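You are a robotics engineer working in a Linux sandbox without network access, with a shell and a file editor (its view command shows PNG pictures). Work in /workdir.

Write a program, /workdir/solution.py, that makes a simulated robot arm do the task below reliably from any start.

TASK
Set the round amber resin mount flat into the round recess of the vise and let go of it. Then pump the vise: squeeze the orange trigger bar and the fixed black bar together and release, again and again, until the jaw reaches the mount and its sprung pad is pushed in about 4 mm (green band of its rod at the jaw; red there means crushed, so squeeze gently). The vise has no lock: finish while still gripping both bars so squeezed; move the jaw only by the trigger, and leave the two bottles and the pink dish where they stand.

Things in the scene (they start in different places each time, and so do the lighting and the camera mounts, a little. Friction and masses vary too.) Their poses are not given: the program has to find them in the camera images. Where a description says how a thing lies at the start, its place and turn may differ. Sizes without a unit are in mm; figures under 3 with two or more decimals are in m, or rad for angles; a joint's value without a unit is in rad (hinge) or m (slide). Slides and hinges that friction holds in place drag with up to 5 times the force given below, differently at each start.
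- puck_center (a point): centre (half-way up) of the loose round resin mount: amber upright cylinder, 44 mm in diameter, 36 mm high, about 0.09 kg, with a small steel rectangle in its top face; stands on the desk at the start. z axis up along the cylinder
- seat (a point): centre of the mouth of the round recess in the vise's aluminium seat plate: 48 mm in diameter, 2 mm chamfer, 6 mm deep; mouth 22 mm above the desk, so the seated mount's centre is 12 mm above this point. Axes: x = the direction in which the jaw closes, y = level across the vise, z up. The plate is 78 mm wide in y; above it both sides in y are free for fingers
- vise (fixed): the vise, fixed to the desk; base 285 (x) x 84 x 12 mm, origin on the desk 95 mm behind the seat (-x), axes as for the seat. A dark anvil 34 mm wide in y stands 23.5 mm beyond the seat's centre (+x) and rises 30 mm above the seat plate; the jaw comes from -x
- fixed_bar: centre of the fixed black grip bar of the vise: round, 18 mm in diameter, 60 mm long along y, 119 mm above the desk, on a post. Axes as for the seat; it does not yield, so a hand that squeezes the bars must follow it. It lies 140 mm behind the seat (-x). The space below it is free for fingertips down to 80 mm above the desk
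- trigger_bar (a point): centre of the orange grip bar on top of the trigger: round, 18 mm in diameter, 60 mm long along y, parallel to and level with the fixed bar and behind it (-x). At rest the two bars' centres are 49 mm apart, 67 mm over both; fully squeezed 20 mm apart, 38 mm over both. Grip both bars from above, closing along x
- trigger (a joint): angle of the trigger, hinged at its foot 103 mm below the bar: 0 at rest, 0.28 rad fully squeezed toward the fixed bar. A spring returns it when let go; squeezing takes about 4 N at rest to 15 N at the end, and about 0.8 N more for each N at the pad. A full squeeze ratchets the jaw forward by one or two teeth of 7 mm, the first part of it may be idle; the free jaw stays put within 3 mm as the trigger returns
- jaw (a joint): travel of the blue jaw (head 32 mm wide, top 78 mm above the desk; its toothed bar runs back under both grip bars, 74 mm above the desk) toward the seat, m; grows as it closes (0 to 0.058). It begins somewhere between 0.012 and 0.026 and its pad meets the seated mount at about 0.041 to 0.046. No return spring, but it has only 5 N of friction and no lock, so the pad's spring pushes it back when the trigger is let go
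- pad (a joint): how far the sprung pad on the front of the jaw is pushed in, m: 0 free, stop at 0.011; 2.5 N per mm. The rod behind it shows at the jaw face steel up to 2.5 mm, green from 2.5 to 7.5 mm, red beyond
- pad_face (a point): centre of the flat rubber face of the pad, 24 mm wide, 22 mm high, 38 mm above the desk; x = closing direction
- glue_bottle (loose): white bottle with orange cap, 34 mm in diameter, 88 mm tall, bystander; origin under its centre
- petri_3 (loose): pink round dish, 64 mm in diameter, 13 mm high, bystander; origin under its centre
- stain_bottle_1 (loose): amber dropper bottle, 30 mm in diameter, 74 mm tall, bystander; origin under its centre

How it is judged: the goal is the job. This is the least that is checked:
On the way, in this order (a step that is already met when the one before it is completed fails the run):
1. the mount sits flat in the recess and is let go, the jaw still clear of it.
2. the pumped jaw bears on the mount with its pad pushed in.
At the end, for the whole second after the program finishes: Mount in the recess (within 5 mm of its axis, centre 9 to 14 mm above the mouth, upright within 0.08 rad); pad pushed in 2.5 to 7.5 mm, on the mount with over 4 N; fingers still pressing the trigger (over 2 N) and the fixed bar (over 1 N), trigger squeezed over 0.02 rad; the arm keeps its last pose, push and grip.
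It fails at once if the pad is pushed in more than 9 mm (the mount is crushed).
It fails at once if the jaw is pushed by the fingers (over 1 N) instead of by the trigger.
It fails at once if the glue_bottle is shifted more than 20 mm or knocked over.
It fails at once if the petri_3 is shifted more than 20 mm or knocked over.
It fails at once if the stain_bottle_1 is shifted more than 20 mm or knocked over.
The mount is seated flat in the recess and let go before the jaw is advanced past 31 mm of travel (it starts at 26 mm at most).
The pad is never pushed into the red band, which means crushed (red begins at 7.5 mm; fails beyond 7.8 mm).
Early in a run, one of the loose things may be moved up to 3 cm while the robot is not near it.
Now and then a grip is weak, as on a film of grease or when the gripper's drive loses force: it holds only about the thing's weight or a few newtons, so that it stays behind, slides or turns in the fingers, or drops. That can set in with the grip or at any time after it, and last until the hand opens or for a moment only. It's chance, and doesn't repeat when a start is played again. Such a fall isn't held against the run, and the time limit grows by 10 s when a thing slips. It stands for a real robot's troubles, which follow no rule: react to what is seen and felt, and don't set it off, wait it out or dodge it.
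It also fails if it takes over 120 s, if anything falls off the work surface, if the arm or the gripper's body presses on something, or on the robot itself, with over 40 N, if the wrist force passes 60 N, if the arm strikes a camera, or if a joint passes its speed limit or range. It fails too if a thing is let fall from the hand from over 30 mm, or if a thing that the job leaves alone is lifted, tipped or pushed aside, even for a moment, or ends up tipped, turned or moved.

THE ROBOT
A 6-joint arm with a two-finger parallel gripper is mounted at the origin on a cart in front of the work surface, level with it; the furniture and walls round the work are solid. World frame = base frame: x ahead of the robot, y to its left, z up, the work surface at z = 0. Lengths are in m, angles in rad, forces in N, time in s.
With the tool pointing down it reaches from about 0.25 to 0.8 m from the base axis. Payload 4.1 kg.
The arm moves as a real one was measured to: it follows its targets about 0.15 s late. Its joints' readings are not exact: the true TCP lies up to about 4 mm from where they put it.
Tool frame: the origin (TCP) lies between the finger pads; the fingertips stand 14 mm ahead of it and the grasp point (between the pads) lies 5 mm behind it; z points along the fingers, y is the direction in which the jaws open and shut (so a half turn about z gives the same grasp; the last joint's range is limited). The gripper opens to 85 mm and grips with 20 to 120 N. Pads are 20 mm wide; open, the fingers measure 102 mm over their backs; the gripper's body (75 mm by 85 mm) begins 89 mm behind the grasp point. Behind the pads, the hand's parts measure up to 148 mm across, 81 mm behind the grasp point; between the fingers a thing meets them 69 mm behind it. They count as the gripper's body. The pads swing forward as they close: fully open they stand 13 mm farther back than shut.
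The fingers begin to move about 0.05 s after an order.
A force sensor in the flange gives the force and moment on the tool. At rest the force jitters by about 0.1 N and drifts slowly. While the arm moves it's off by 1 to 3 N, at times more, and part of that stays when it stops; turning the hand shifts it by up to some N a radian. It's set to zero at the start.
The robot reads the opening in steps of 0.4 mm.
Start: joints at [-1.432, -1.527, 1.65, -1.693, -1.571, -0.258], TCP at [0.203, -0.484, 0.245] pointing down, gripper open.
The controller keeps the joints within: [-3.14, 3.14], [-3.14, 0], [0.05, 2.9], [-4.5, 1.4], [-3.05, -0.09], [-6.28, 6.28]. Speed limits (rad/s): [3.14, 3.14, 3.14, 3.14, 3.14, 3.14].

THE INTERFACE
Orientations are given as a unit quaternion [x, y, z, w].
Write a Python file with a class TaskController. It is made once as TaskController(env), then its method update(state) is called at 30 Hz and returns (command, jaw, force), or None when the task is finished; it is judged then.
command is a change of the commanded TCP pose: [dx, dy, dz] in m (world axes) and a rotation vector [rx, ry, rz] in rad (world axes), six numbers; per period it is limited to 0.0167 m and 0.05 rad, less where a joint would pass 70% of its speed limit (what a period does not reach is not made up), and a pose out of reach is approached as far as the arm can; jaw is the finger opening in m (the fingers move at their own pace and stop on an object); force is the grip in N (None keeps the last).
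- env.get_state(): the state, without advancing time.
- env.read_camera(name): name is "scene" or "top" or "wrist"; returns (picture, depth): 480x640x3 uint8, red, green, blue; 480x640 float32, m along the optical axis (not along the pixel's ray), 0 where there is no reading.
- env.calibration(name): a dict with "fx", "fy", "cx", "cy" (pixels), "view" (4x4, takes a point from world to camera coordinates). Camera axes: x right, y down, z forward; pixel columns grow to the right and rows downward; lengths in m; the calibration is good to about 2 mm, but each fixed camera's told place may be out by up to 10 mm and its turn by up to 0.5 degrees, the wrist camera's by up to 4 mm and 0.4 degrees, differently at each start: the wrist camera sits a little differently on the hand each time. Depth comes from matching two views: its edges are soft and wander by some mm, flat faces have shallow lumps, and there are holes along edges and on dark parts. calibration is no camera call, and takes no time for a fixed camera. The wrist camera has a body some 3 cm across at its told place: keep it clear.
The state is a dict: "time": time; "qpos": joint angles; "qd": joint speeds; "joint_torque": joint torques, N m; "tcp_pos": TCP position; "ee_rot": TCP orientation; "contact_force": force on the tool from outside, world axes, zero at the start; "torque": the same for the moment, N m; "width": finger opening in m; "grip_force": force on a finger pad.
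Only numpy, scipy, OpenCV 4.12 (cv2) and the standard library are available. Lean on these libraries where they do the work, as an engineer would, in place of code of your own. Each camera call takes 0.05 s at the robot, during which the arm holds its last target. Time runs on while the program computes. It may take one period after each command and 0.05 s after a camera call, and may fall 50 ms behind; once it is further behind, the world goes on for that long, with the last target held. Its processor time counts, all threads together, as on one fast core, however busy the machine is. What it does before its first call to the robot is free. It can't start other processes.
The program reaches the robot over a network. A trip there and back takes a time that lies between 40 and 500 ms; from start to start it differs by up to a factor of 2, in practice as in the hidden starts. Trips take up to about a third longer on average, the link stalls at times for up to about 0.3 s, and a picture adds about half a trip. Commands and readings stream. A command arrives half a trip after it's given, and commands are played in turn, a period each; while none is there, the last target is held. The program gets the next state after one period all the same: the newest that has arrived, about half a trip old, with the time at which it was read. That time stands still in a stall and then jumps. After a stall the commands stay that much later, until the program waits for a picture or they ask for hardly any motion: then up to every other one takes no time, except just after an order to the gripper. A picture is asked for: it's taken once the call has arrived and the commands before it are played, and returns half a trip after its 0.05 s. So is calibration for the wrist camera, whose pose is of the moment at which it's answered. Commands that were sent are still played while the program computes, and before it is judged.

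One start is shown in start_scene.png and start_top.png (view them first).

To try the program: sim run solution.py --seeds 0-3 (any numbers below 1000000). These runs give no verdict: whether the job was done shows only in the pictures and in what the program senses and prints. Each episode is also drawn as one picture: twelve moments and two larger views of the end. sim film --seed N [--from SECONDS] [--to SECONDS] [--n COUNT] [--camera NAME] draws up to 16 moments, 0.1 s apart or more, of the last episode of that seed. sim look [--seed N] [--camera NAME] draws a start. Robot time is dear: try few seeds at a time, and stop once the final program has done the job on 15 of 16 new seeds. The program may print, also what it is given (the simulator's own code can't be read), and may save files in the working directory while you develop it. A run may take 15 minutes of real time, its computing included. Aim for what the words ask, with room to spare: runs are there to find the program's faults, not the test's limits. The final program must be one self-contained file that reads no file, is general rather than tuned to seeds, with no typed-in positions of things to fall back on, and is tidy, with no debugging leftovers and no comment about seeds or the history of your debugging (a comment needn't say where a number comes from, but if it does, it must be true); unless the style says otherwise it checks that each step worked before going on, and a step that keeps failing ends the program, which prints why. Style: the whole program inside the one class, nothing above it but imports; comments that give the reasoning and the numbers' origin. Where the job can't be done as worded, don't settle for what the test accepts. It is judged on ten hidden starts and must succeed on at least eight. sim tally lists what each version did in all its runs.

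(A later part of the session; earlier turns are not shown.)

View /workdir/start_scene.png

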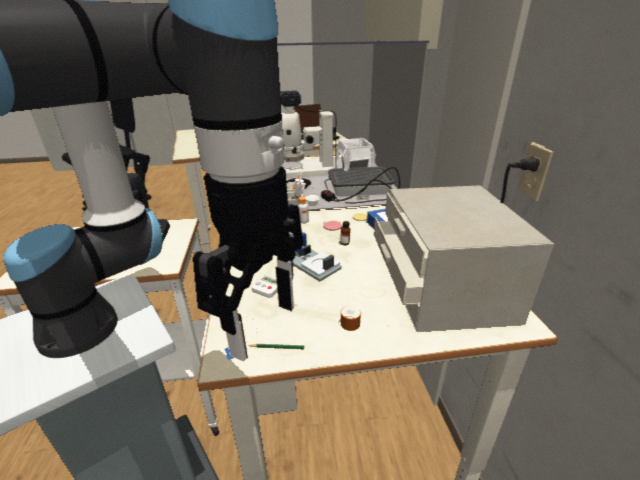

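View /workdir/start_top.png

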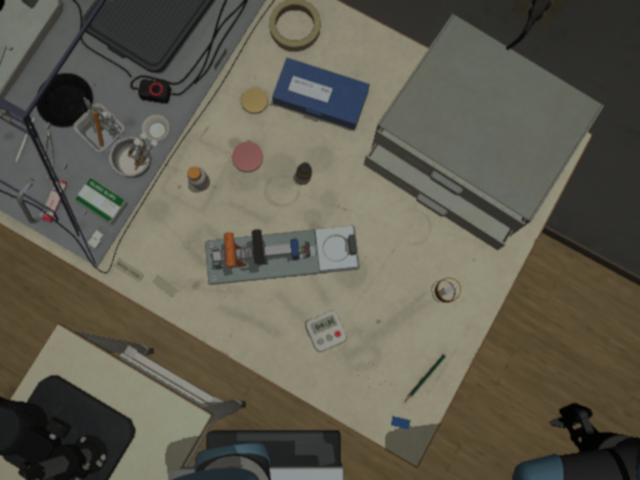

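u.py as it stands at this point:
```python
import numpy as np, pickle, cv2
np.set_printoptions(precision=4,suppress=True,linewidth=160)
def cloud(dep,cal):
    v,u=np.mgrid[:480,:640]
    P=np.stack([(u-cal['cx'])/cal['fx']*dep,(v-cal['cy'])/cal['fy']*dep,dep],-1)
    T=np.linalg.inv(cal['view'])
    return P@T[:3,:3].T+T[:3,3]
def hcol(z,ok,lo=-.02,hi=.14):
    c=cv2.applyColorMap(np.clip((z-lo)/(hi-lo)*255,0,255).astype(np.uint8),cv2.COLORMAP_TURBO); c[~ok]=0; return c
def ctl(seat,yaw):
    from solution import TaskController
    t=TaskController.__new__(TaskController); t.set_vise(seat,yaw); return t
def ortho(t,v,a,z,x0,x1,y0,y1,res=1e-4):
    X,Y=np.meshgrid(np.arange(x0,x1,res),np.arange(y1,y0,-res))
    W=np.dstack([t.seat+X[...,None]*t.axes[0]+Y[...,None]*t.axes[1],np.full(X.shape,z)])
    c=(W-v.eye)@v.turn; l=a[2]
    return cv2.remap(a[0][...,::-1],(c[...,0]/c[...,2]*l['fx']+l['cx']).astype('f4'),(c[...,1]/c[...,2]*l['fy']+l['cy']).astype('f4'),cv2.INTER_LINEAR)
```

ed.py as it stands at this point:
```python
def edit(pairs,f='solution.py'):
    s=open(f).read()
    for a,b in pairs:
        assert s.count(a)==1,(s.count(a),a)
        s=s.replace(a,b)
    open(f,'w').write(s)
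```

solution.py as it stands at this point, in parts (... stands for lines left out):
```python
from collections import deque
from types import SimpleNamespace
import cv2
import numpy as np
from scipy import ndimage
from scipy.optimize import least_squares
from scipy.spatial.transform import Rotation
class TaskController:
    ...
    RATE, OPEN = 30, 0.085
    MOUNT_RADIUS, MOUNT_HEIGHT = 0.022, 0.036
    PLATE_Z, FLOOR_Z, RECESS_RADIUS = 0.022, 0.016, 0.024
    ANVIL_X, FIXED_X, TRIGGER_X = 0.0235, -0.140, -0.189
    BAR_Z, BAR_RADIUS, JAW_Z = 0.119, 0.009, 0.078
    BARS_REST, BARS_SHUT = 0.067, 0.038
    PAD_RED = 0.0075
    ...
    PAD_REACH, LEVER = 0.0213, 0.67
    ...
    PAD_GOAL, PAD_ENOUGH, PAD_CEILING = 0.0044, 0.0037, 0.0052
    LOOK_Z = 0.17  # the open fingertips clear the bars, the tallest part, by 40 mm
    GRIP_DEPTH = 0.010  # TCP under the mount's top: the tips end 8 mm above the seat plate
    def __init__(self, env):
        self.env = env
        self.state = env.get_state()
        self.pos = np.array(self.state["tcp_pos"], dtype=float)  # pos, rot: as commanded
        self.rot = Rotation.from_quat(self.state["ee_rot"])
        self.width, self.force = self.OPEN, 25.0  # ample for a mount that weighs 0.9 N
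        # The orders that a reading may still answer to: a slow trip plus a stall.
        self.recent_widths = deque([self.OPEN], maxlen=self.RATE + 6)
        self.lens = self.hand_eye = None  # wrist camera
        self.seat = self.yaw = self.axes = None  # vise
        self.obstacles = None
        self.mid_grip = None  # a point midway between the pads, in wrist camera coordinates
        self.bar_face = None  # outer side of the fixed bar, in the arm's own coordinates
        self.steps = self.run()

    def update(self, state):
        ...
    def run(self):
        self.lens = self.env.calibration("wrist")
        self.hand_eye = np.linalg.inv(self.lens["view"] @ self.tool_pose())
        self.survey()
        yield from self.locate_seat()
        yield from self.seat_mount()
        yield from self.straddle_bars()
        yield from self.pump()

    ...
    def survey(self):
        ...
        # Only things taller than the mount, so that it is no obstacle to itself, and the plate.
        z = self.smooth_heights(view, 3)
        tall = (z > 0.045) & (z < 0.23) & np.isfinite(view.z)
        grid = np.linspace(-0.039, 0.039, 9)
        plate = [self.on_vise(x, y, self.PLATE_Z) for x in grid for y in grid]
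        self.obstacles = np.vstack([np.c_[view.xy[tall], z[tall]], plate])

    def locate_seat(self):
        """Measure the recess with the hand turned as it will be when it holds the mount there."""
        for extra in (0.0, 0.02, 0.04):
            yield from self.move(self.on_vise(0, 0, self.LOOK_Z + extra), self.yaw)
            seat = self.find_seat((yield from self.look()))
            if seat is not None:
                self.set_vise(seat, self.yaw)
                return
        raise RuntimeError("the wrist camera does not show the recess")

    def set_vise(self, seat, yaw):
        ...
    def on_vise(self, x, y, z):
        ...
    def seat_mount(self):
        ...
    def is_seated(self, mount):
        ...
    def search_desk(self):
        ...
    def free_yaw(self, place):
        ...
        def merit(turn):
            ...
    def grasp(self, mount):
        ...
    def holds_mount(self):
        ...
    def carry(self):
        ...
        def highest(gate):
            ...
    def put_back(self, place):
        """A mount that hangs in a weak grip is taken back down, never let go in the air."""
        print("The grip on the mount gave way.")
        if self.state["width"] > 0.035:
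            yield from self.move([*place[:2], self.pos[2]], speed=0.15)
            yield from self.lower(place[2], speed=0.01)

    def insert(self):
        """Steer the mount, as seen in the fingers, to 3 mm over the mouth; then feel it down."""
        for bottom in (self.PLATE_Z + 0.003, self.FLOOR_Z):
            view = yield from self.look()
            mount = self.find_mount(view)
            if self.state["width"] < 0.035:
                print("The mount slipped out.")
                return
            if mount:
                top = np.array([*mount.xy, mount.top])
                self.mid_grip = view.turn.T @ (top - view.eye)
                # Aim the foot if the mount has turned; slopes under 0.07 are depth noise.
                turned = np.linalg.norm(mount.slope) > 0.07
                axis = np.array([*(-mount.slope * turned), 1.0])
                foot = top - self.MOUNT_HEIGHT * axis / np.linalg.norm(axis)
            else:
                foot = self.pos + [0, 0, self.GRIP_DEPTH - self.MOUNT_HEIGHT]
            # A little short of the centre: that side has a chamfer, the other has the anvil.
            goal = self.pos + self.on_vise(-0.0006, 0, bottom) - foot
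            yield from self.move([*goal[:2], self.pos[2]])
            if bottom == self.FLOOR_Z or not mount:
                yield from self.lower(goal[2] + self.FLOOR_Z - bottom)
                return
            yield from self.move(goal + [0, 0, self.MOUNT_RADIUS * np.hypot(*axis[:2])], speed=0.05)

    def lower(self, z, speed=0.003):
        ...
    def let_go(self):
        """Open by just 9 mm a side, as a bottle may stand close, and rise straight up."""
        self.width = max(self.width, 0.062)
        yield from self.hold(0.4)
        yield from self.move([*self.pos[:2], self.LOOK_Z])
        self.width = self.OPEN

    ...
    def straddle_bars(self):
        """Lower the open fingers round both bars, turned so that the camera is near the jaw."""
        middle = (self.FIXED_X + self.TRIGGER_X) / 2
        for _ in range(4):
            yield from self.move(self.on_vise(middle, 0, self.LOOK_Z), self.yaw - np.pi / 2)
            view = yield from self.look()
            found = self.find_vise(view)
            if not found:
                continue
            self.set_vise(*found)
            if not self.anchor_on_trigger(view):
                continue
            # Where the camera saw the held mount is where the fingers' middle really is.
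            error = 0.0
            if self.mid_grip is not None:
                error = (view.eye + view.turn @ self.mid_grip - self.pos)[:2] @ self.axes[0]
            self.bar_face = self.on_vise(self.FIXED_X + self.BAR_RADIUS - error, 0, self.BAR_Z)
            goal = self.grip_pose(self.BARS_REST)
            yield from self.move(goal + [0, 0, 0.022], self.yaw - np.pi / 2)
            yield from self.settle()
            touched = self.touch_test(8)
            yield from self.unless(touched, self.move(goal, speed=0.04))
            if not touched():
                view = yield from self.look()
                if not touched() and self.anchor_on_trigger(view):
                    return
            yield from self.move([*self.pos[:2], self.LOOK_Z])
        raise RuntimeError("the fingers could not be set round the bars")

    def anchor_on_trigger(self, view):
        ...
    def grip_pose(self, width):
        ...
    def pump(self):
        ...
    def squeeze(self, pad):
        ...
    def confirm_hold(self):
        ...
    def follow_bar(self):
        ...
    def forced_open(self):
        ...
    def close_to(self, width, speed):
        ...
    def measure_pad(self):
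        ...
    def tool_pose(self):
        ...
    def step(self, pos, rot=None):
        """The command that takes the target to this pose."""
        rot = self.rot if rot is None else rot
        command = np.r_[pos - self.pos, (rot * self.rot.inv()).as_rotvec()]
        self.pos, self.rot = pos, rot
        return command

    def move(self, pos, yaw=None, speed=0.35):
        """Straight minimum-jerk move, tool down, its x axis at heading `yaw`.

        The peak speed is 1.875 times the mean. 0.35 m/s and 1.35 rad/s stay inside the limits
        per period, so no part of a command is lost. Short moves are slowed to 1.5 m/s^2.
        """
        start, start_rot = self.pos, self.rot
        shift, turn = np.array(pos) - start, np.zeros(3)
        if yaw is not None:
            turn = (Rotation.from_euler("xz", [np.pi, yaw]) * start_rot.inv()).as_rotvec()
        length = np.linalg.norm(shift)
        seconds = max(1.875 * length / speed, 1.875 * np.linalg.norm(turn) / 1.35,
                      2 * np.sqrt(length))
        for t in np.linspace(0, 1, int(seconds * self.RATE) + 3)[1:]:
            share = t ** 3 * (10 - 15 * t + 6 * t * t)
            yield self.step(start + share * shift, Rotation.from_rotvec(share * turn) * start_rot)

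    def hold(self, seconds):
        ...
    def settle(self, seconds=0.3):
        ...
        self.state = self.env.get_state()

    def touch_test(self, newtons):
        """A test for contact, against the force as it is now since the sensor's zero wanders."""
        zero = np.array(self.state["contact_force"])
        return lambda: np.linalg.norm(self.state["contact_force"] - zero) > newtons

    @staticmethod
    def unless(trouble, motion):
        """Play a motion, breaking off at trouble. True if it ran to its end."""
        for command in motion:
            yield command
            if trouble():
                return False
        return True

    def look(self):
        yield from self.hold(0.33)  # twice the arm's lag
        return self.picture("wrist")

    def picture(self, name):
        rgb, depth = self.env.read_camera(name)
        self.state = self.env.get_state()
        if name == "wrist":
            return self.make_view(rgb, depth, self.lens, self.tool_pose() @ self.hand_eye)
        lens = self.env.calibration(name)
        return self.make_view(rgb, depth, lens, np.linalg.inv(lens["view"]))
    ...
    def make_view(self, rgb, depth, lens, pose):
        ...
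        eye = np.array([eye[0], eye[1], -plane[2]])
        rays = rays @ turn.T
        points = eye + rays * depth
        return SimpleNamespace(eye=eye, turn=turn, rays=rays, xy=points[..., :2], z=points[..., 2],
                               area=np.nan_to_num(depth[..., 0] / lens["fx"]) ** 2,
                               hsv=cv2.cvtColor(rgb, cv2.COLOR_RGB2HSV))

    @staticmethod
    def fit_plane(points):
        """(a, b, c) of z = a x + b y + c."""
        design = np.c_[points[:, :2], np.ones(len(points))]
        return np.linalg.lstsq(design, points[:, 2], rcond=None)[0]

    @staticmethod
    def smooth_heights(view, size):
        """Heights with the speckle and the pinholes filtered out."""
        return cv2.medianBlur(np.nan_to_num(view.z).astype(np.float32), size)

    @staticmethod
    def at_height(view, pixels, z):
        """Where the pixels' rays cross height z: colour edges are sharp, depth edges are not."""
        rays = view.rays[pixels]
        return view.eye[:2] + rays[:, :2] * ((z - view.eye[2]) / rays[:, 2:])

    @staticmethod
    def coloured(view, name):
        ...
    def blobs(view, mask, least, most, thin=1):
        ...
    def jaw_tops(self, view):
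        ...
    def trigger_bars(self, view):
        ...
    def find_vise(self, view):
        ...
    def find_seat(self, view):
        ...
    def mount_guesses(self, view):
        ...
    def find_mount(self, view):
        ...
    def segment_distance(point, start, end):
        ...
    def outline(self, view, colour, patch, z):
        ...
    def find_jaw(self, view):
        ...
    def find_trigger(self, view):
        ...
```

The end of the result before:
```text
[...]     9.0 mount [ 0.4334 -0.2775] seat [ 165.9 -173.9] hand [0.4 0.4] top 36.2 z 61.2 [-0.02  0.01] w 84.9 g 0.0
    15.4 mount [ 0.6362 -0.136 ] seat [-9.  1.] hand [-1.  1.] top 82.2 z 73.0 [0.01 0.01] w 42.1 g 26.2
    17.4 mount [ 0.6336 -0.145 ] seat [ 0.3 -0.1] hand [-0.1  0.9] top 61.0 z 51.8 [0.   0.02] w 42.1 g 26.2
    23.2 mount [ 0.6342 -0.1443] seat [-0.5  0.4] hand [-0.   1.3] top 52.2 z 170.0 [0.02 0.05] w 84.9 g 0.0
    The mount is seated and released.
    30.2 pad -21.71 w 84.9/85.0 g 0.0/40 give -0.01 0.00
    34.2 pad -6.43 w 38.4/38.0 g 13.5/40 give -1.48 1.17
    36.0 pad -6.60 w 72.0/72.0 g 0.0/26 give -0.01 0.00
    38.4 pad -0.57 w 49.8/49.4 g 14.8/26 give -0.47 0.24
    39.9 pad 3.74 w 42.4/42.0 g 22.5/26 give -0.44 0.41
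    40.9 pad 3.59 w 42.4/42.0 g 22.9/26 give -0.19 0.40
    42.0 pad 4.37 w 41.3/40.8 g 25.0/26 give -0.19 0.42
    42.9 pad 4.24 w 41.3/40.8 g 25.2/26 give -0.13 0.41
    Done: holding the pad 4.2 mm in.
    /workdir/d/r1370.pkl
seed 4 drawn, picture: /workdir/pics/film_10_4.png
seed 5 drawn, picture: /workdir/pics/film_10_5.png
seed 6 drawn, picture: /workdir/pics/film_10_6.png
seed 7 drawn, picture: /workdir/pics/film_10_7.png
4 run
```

```bash
cd /workdir; cp pics/film_10_6.png m.png; cat > a5.py <<'E'
from u import *
sh,L,seat,yaw=pickle.load(open('d/r1370.pkl','rb')); t=ctl(seat,yaw)
o=np.zeros((900,1800,3),np.uint8)
for n,k in enumerate((0,2)):
    v=t.make_view(*sh[k][1]); ok=np.isfinite(v.z)&(v.z<.3)&(v.z>-.02); P=np.c_[v.xy[ok],v.z[ok]]; P=P[np.argsort(P[:,2])]
    C=hcol(P[:,2:],np.ones((len(P),1),bool),0,.25)[:,0]
    px=lambda p:(int((-p[1]+.0)*1500)+900*n,int((.9-p[0])*1500))
    for p,c in zip(P,C):
        if -.6<p[1]<0: cv2.circle(o,px(p),2,c.tolist(),-1)
    m=np.array([.5295,-.385]); cv2.circle(o,px(m),33,(255,255,255),2)
    a=np.array([np.cos(-1.638),np.sin(-1.638)]); b=np.array([-a[1],a[0]])
    for c,hx,hy in [(0,.02,.074),(0,.04,.045),(.0665,.025,.04)]:
        cv2.polylines(o,[np.array([px(m+(c+i*hx)*a+j*hy*b) for i,j in((1,1),(1,-1),(-1,-1),(-1,1))])],True,(255,255,255))
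cv2.imwrite('m2.png',o)
E
python3 a5.py
```

View /workdir/m.png

View /workdir/m2.png

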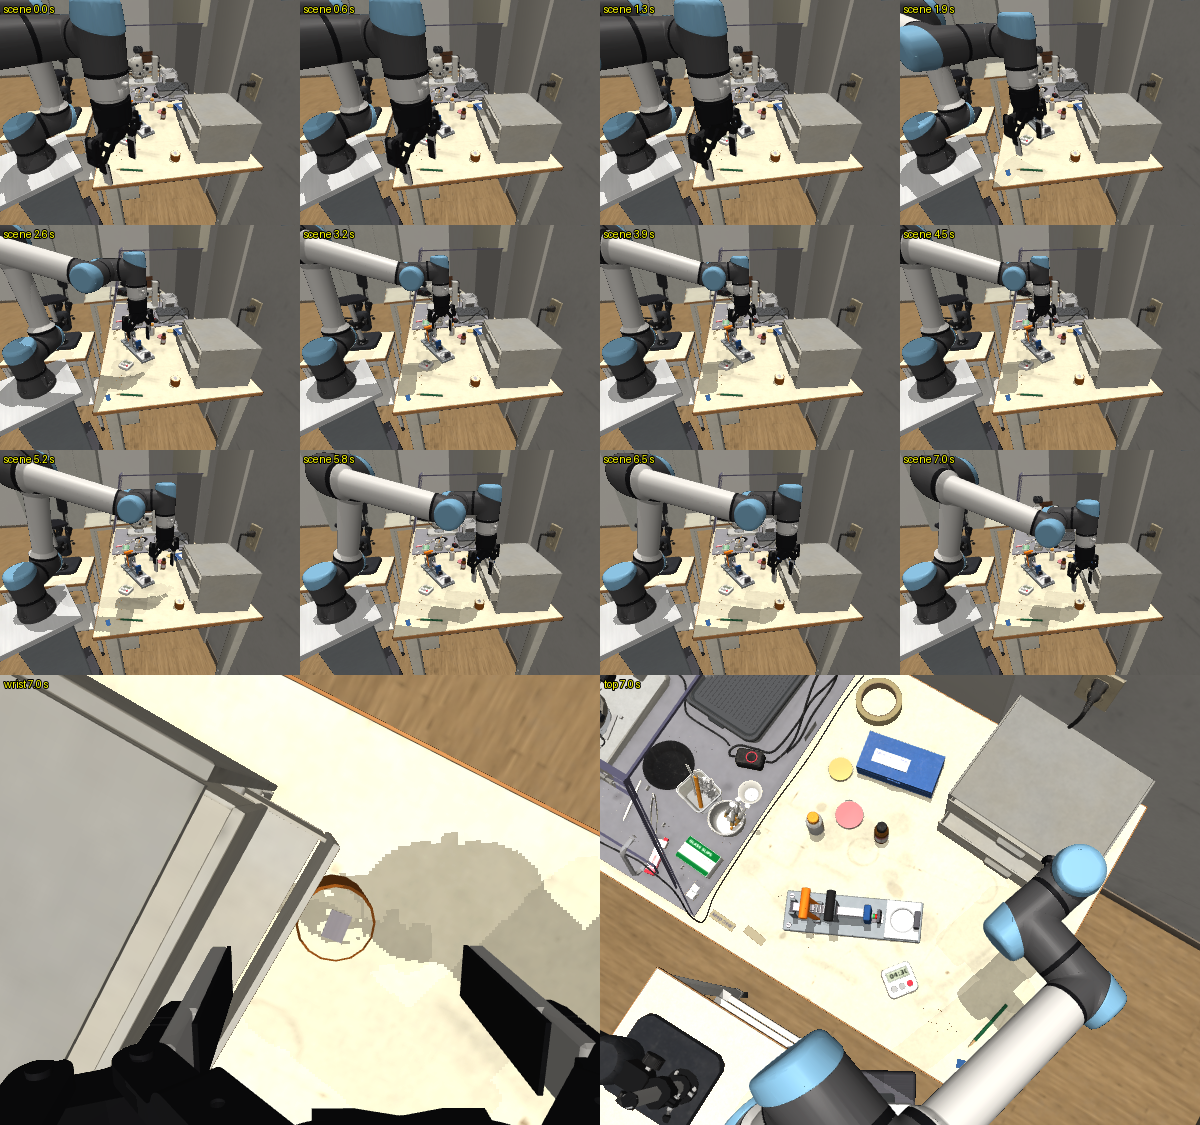

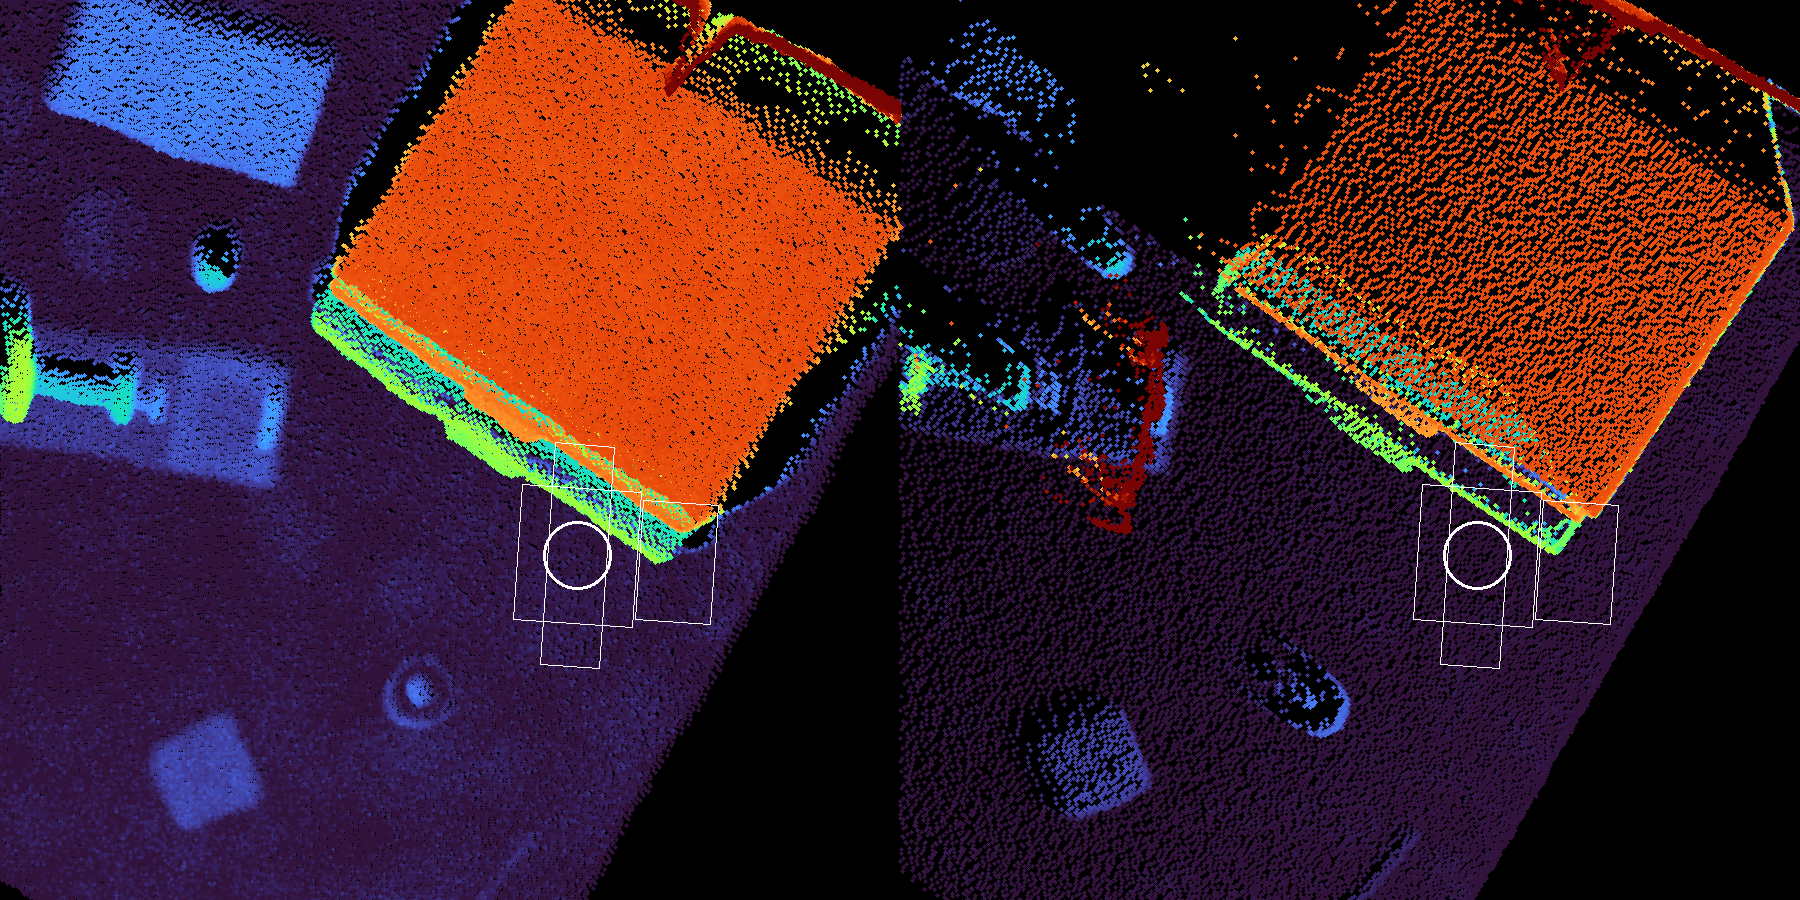

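```bash
cd /workdir; python3 - <<'E'
from ed import edit
s=open('solution.py').read()
a=s.index('    def locate_seat(self)'); b=s.index('    def insert(self)')
s=s[:a]+'''    def locate_seat(self, lean):
        """Measure the recess with the hand turned as it will be when it holds the mount there."""
        for extra in (0.0, 0.02, 0.04):
            seat = self.find_seat((yield from self.look_at_seat(lean, extra)))
            if seat is not None:
                self.obstacles[:, :2] += seat - self.seat  # the map shares the rough seat's error
                self.set_vise(seat, self.yaw)
                self.lean = lean
                return
        raise RuntimeError("the wrist camera does not show the recess")

    def look_at_seat(self, lean, extra=0.0):
        rot = self.hand(self.yaw, lean)
        yield from self.move(self.backed_off(self.seated_tcp(), rot, self.LOOK_Z + extra), rot)
        return (yield from self.look())

    def set_vise(self, seat, yaw):
        self.seat, self.yaw = seat, yaw
        self.axes = np.array([[np.cos(yaw), np.sin(yaw)], [-np.sin(yaw), np.cos(yaw)]])

    def on_vise(self, x, y, z):
        return np.array([*(self.seat + np.array([x, y]) @ self.axes), z])

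    def seated_tcp(self):
        return self.on_vise(0, 0, self.FLOOR_Z + self.MOUNT_HEIGHT - self.GRIP_DEPTH)

    # ---------------------------------------------------------------- keeping clear

    def plan_grasp(self, place):
        """The hand's (orientation, lean, room) for taking a mount that stands at `place`.

        The mount is round, so any heading will do. The hand may also lean back about its closing
        axis, away from furniture: the pads stay vertical, and it keeps that lean into the vise.
        """
        tcp = np.array([*place, self.MOUNT_HEIGHT - self.GRIP_DEPTH])
        x, y = ((self.obstacles[:, :2] - self.seat) @ self.axes.T).T
        furniture = self.obstacles[(self.obstacles[:, 2] > 0.1) & ((x > 0) | (abs(y) > 0.05))]
        in_vise = np.linalg.norm(place - self.seat) < 0.03
        options = []
        for lean in np.radians([0, 12, 24, 34]):  # any more brings the body near the fixed bar
            at_seat = self.room(furniture, self.seated_tcp(), self.hand(self.yaw, lean))
            for turn in np.radians([0] if in_vise else np.arange(-100, 101, 10)):
                rot = self.hand(self.yaw + turn, lean)
                room = at_seat if in_vise else self.room(self.obstacles, tcp, rot)
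                merit = room + at_seat - 0.004 * abs(turn) - 0.03 * lean
                options.append((merit, rot, lean, room))
        return max(options, key=lambda option: option[0])[1:]

    def room(self, points, tcp, rot):
        """Least gap to the hand on its way in along its axis, up to 30 mm: twice the map's error."""
        points = points[np.linalg.norm(points[:, :2] - tcp[:2], axis=1) < 0.2]
        local = rot.inv().apply(points - tcp)
        # Fingers, linkage, body and camera: centre x, half sizes, start behind the TCP.
        parts = [(0, 0.012, 0.052, -0.014), (0, 0.02, 0.074, 0.03), (0, 0.04, 0.045, 0.09),
                 (self.hand_eye[0, 3], 0.02, 0.035, 0.15)]
        room = 0.03
        for centre, half_x, half_y, start in parts:
            gap = np.c_[abs(local[:, :2] - [centre, 0]) - [half_x, half_y], local[:, 2] + start]
            room = np.linalg.norm(np.maximum(gap, 0), axis=1).min(initial=room)
        return room

    def hover_over(self, place, rot):
        """Go to the start of the way in to a mount, above all that stands around it."""
        near = np.linalg.norm(self.obstacles[:, :2] - place, axis=1) < 0.11
        z = max(self.LOOK_Z, self.obstacles[near, 2].max(initial=0) + 0.01)
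        yield from self.move(self.backed_off([*place, self.MOUNT_HEIGHT], rot, z), rot)

    def plan_route(self, start):
        """Waypoints to above the seat by a free side of the plate, and the highest thing crossed.

        The route ends 8 mm short of the seat's centre, about midway between anvil and pad.
        """
        end = self.on_vise(-0.008, 0, 0)[:2]
        if np.linalg.norm(start - self.seat) < 0.04:
            return [end], self.PLATE_Z

        def highest(gate):
            near = self.segment_distance(self.obstacles[:, :2], start, gate) < 0.04
            return self.obstacles[near, 2].max(initial=self.PLATE_Z)

        gate = min((end + y * self.axes[1] for y in (-0.075, 0.075, -0.1, 0.1)),
                   key=lambda g: highest(g) + 0.1 * np.linalg.norm(g - start))
        return [gate, end], highest(gate)

    # ---------------------------------------------------------------- seating the mount

    def seat_mount(self):
        """Pick and place until the released mount is seen to sit flat, wherever a slip left it."""
        mount = yield from self.search_desk()
        for _ in range(5):
            if (yield from self.grasp(mount)) and (yield from self.carry()):
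                yield from self.insert()
            yield from self.let_go()
            mount = self.find_mount((yield from self.look())) or (yield from self.search_desk())
            if self.is_seated(mount):
                print("The mount is seated and released.")
                return
            print("The mount is not seated; taking it again.")
        raise RuntimeError("the mount would not go into the recess")

    def is_seated(self, mount):
        """With one edge up on the chamfer, the middle of its top would be over 2 mm too high."""
        return (np.linalg.norm(mount.xy - self.seat) < 0.004
                and abs(mount.top - self.FLOOR_Z - self.MOUNT_HEIGHT) < 0.0015)

    def search_desk(self):
        """Hover over each amber patch of the scene picture until the wrist camera confirms one."""
        for _ in range(3):
            for guess in self.mount_guesses(self.picture("scene"))[:3]:
                yield from self.hover_over(guess, self.plan_grasp(guess)[0])
                mount = self.find_mount((yield from self.look()))
                if mount:
                    return mount
            # From here the wrist camera covers the vise, and the scene camera the rest.
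            mount = self.find_mount((yield from self.look_at_seat(self.lean, 0.05)))
            if mount:
                return mount
        raise RuntimeError("no upright mount is to be seen")

    def grasp(self, mount):
        """Grip the mount, after a last close look in case it was moved. True if it is held."""
        rot, lean, room = self.plan_grasp(mount.xy)
        if room < 0.002:
            raise RuntimeError("the hand has no room round the mount")
        if lean != self.lean:
            yield from self.locate_seat(lean)
        yield from self.hover_over(mount.xy, rot)
        depth = self.GRIP_DEPTH - 0.007 * np.sin(lean)  # a leaning pad's corner dips
        aim = np.array([*mount.xy, mount.top - depth])
        yield from self.move(self.backed_off(aim, rot, mount.top + 0.025), speed=0.25)
        mount = self.find_mount((yield from self.look()))
        if not mount or np.linalg.norm(mount.xy - aim[:2]) > 0.008:
            return False
        descent = self.move([*mount.xy, mount.top - depth], speed=0.06)
        if not (yield from self.unless(self.touch_test(12), descent)):
            return False
        self.width = 0.030
        yield from self.settle(0.6)  # the fingers close at about 145 mm/s
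        return self.holds_mount()

    def holds_mount(self):
        """The soft pads read 42 mm on the 44 mm mount; without it they shut further."""
        return 0.039 < self.state["width"] < 0.05 and self.state["grip_force"] > 10

    def carry(self):
        """Bring the mount over the seat. True if it is still held.

        It hangs 25 mm above what it crosses: it can slide 22 mm before it leaves the fingers.
        """
        origin = self.pos
        hang = 0.025 + self.MOUNT_HEIGHT - self.GRIP_DEPTH
        lifted = self.backed_off(origin, self.rot, max(self.PLATE_Z + hang, origin[2] + 0.01))
        yield from self.move(lifted)
        yield from self.settle()
        # A leaning hand was in a tight spot: it backs out further before it sets off.
        clear = lifted[:2] - 0.05 * self.rot.apply([0, 0, 1])[:2]
        if np.linalg.norm(origin[:2] - self.seat) < 0.1:
            clear = lifted[:2]
        route, ground = self.plan_route(clear)
        z = max(lifted[2], ground + hang)
        placing = self.hand(self.yaw, self.lean)
        legs = [(clear, self.rot), (route[0], self.rot)] + [(place, placing) for place in route]
        for place, rot in legs:
            if not self.holds_mount():
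                print("The grip on the mount gave way.")
                if self.state["width"] < 0.035:
                    return False
                if place is clear:  # weak, but in the fingers: put it back and grip anew
                    yield from self.move(self.backed_off(origin, self.rot, origin[2] + 0.003),
                                         speed=0.04)
                    return False
            yield from self.move([*place, z], rot, speed=0.25)
        return True

'''+s[b:]
open('solution.py','w').write(s)
edit([
('yield from self.locate_seat()','yield from self.locate_seat(lean=0.0)'),
('''        self.obstacles = None
''','''        self.obstacles = None  # points, n x 3
        self.lean = None  # of the hand when it measured the seat
'''),
('''and rise straight up."""''','''and back out."""'''),
('''        yield from self.hold(0.4)
        yield from self.move([*self.pos[:2], self.LOOK_Z])''','''        yield from self.hold(0.4)
        yield from self.move(self.backed_off(self.pos, self.rot, max(self.LOOK_Z, self.pos[2])))'''),
('''        for _ in range(4):
            yield from self.move(self.on_vise(middle, 0, self.LOOK_Z), self.yaw - np.pi / 2)''','''        for _ in range(4):
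            yield from self.move(self.on_vise(middle, 0, self.LOOK_Z),
                                 self.hand(self.yaw - np.pi / 2))'''),
('goal + [0, 0, 0.022], self.yaw - np.pi / 2)','goal + [0, 0, 0.022], self.hand(self.yaw - np.pi / 2))'),
('''            self.bar_face = self.on_vise(self.FIXED_X + self.BAR_RADIUS - error, 0, self.BAR_Z)
''','''            sink = 0.0015  # how far a loaded finger was found to give
            self.bar_face = self.on_vise(self.FIXED_X + self.BAR_RADIUS - sink - error, 0,
                                         self.BAR_Z)
'''),
('''    def move(self, pos, yaw=None, speed=0.35):
        """Straight minimum-jerk move, tool down, its x axis at heading `yaw`.
''','''    @staticmethod
    def hand(yaw, lean=0.0):
        """Tool down, its x axis (the camera's side) at heading `yaw`, leaning the other way."""
        return Rotation.from_euler("xyz", [np.pi, -lean, yaw])

    @staticmethod
    def backed_off(pos, rot, z):
        """The point at height z on the tool's axis through pos."""
        axis = rot.apply([0, 0, 1])
        return pos + axis * (z - pos[2]) / axis[2]

    def move(self, pos, rot=None, speed=0.35):
        """Straight minimum-jerk move.
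'''),
('''        shift, turn = np.array(pos) - start, np.zeros(3)
        if yaw is not None:
            turn = (Rotation.from_euler("xz", [np.pi, yaw]) * start_rot.inv()).as_rotvec()
''','''        shift = np.array(pos) - start
        turn = np.zeros(3) if rot is None else (rot * start_rot.inv()).as_rotvec()
'''),
])
edit([('''    def free_yaw(s,p):
        r=super().free_yaw(p)
        if r!=s.yaw: s.dbg('yaw',p,round(r-s.yaw,2))
        return r
''','''    def plan_grasp(s,p):
        r=super().plan_grasp(p)
        s.dbg('plan',p,r[0].as_euler('xyz',degrees=True)[1:].round(),round(r[2],3))
        return r
    def plan_route(s,p):
        r=super().plan_route(p); s.dbg('route',s.axes@(r[0][0]-s.seat),r[1]); return r
''')],'part_dbg.txt')
E
cat solution.py part_dbg.txt > dev.py; sim run dev.py --seeds 6
for s in $(seq 8 47); do sim look --seed $s --camera top; done | awk '{print $2}' > looks.txt
python3 -c "
import cv2,numpy as np
I=[]
for k,f in enumerate(open('looks.txt').read().split()):
    i=cv2.imread(f)[100:400,120:520].copy(); i=cv2.resize(i,None,fx=.62,fy=.62,interpolation=cv2.INTER_AREA); cv2.putText(i,str(k+8),(5,180),0,.7,(0,0,255),2); I.append(i)
cv2.imwrite('m.png',np.vstack([np.hstack(I[r*8:r*8+8]) for r in range(5)]))"
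```

View /workdir/m.png

```text
seed 6: ran (52.14 s, 0.46 s of it while the program computed)
  peaks (forces smoothed over 0.04 s; joint_speed as a share of its limit): {'wrist_N': 9.91, 'joint_speed': 0.68}
  printed:
    3.7 seat [ 0.5132 -0.1315] [ 0.5074 -0.1361] -1.638
    4.1 plan [ 0.5297 -0.3872] [-24. -34.] 0.024
    6.5 mount [ 0.5314 -0.3842] seat [250.9  35. ] hand [37.8 72.5] top 36.2 z 220.0 [-0.03 -0.02] w 84.9 g 0.0
    6.5 plan [ 0.5314 -0.3842] [-24. -34.] 0.024
    9.0 seat [ 0.5139 -0.1303] [ 0.5132 -0.1315] -1.638
    12.6 mount [ 0.5307 -0.3845] seat [252.5  33.7] hand [ 7.5 11.6] top 36.3 z 61.2 [-0.01 -0.01] w 84.9 g 0.0
    15.9 route [-0.008 -0.075] 0.022
    21.0 mount [ 0.5132 -0.1225] seat [-7.8 -1.2] hand [ 0.2 -1.2] top 80.0 z 73.0 [ 0.   -0.02] w 41.7 g 27.5
    22.6 mount [ 0.514  -0.1297] seat [-0.6  0. ] hand [ 0.2 -1.1] top 61.0 z 54.0 [ 0.   -0.01] w 41.7 g 27.5
    28.3 mount [ 0.5149 -0.1301] seat [-0.3  1. ] hand [56.  -0.1] top 52.3 z 170.0 [-0.01  0.02] w 84.9 g 0.0
    The mount is seated and released.
    34.7 pad -22.92 w 84.9/85.0 g 0.0/40 give 0.14 0.02
    38.6 pad -13.48 w 38.4/38.0 g 16.0/40 give -0.30 0.35
    40.3 pad -13.48 w 72.0/72.0 g 0.0/28 give 0.14 0.02
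    43.2 pad -0.21 w 39.5/39.1 g 16.8/28 give -0.10 0.34
    44.3 pad 0.47 w 38.4/38.0 g 17.6/28 give -0.06 0.34
    46.0 pad 0.44 w 72.0/72.0 g 0.0/28 give 0.14 0.02
    47.6 pad 0.87 w 60.1/59.9 g 14.6/28 give 0.15 0.30
    49.0 pad 3.43 w 55.0/54.6 g 17.7/28 give -0.10 0.30
    49.9 pad 4.14 w 53.5/53.2 g 19.1/28 give -0.09 0.31
    50.6 pad 4.06 w 53.5/53.2 g 19.2/28 give -0.08 0.31
    Done: holding the pad 4.1 mm in.
    /workdir/d/r1486.pkl
seed 6 drawn, picture: /workdir/pics/film_11_6.png
1 run
```

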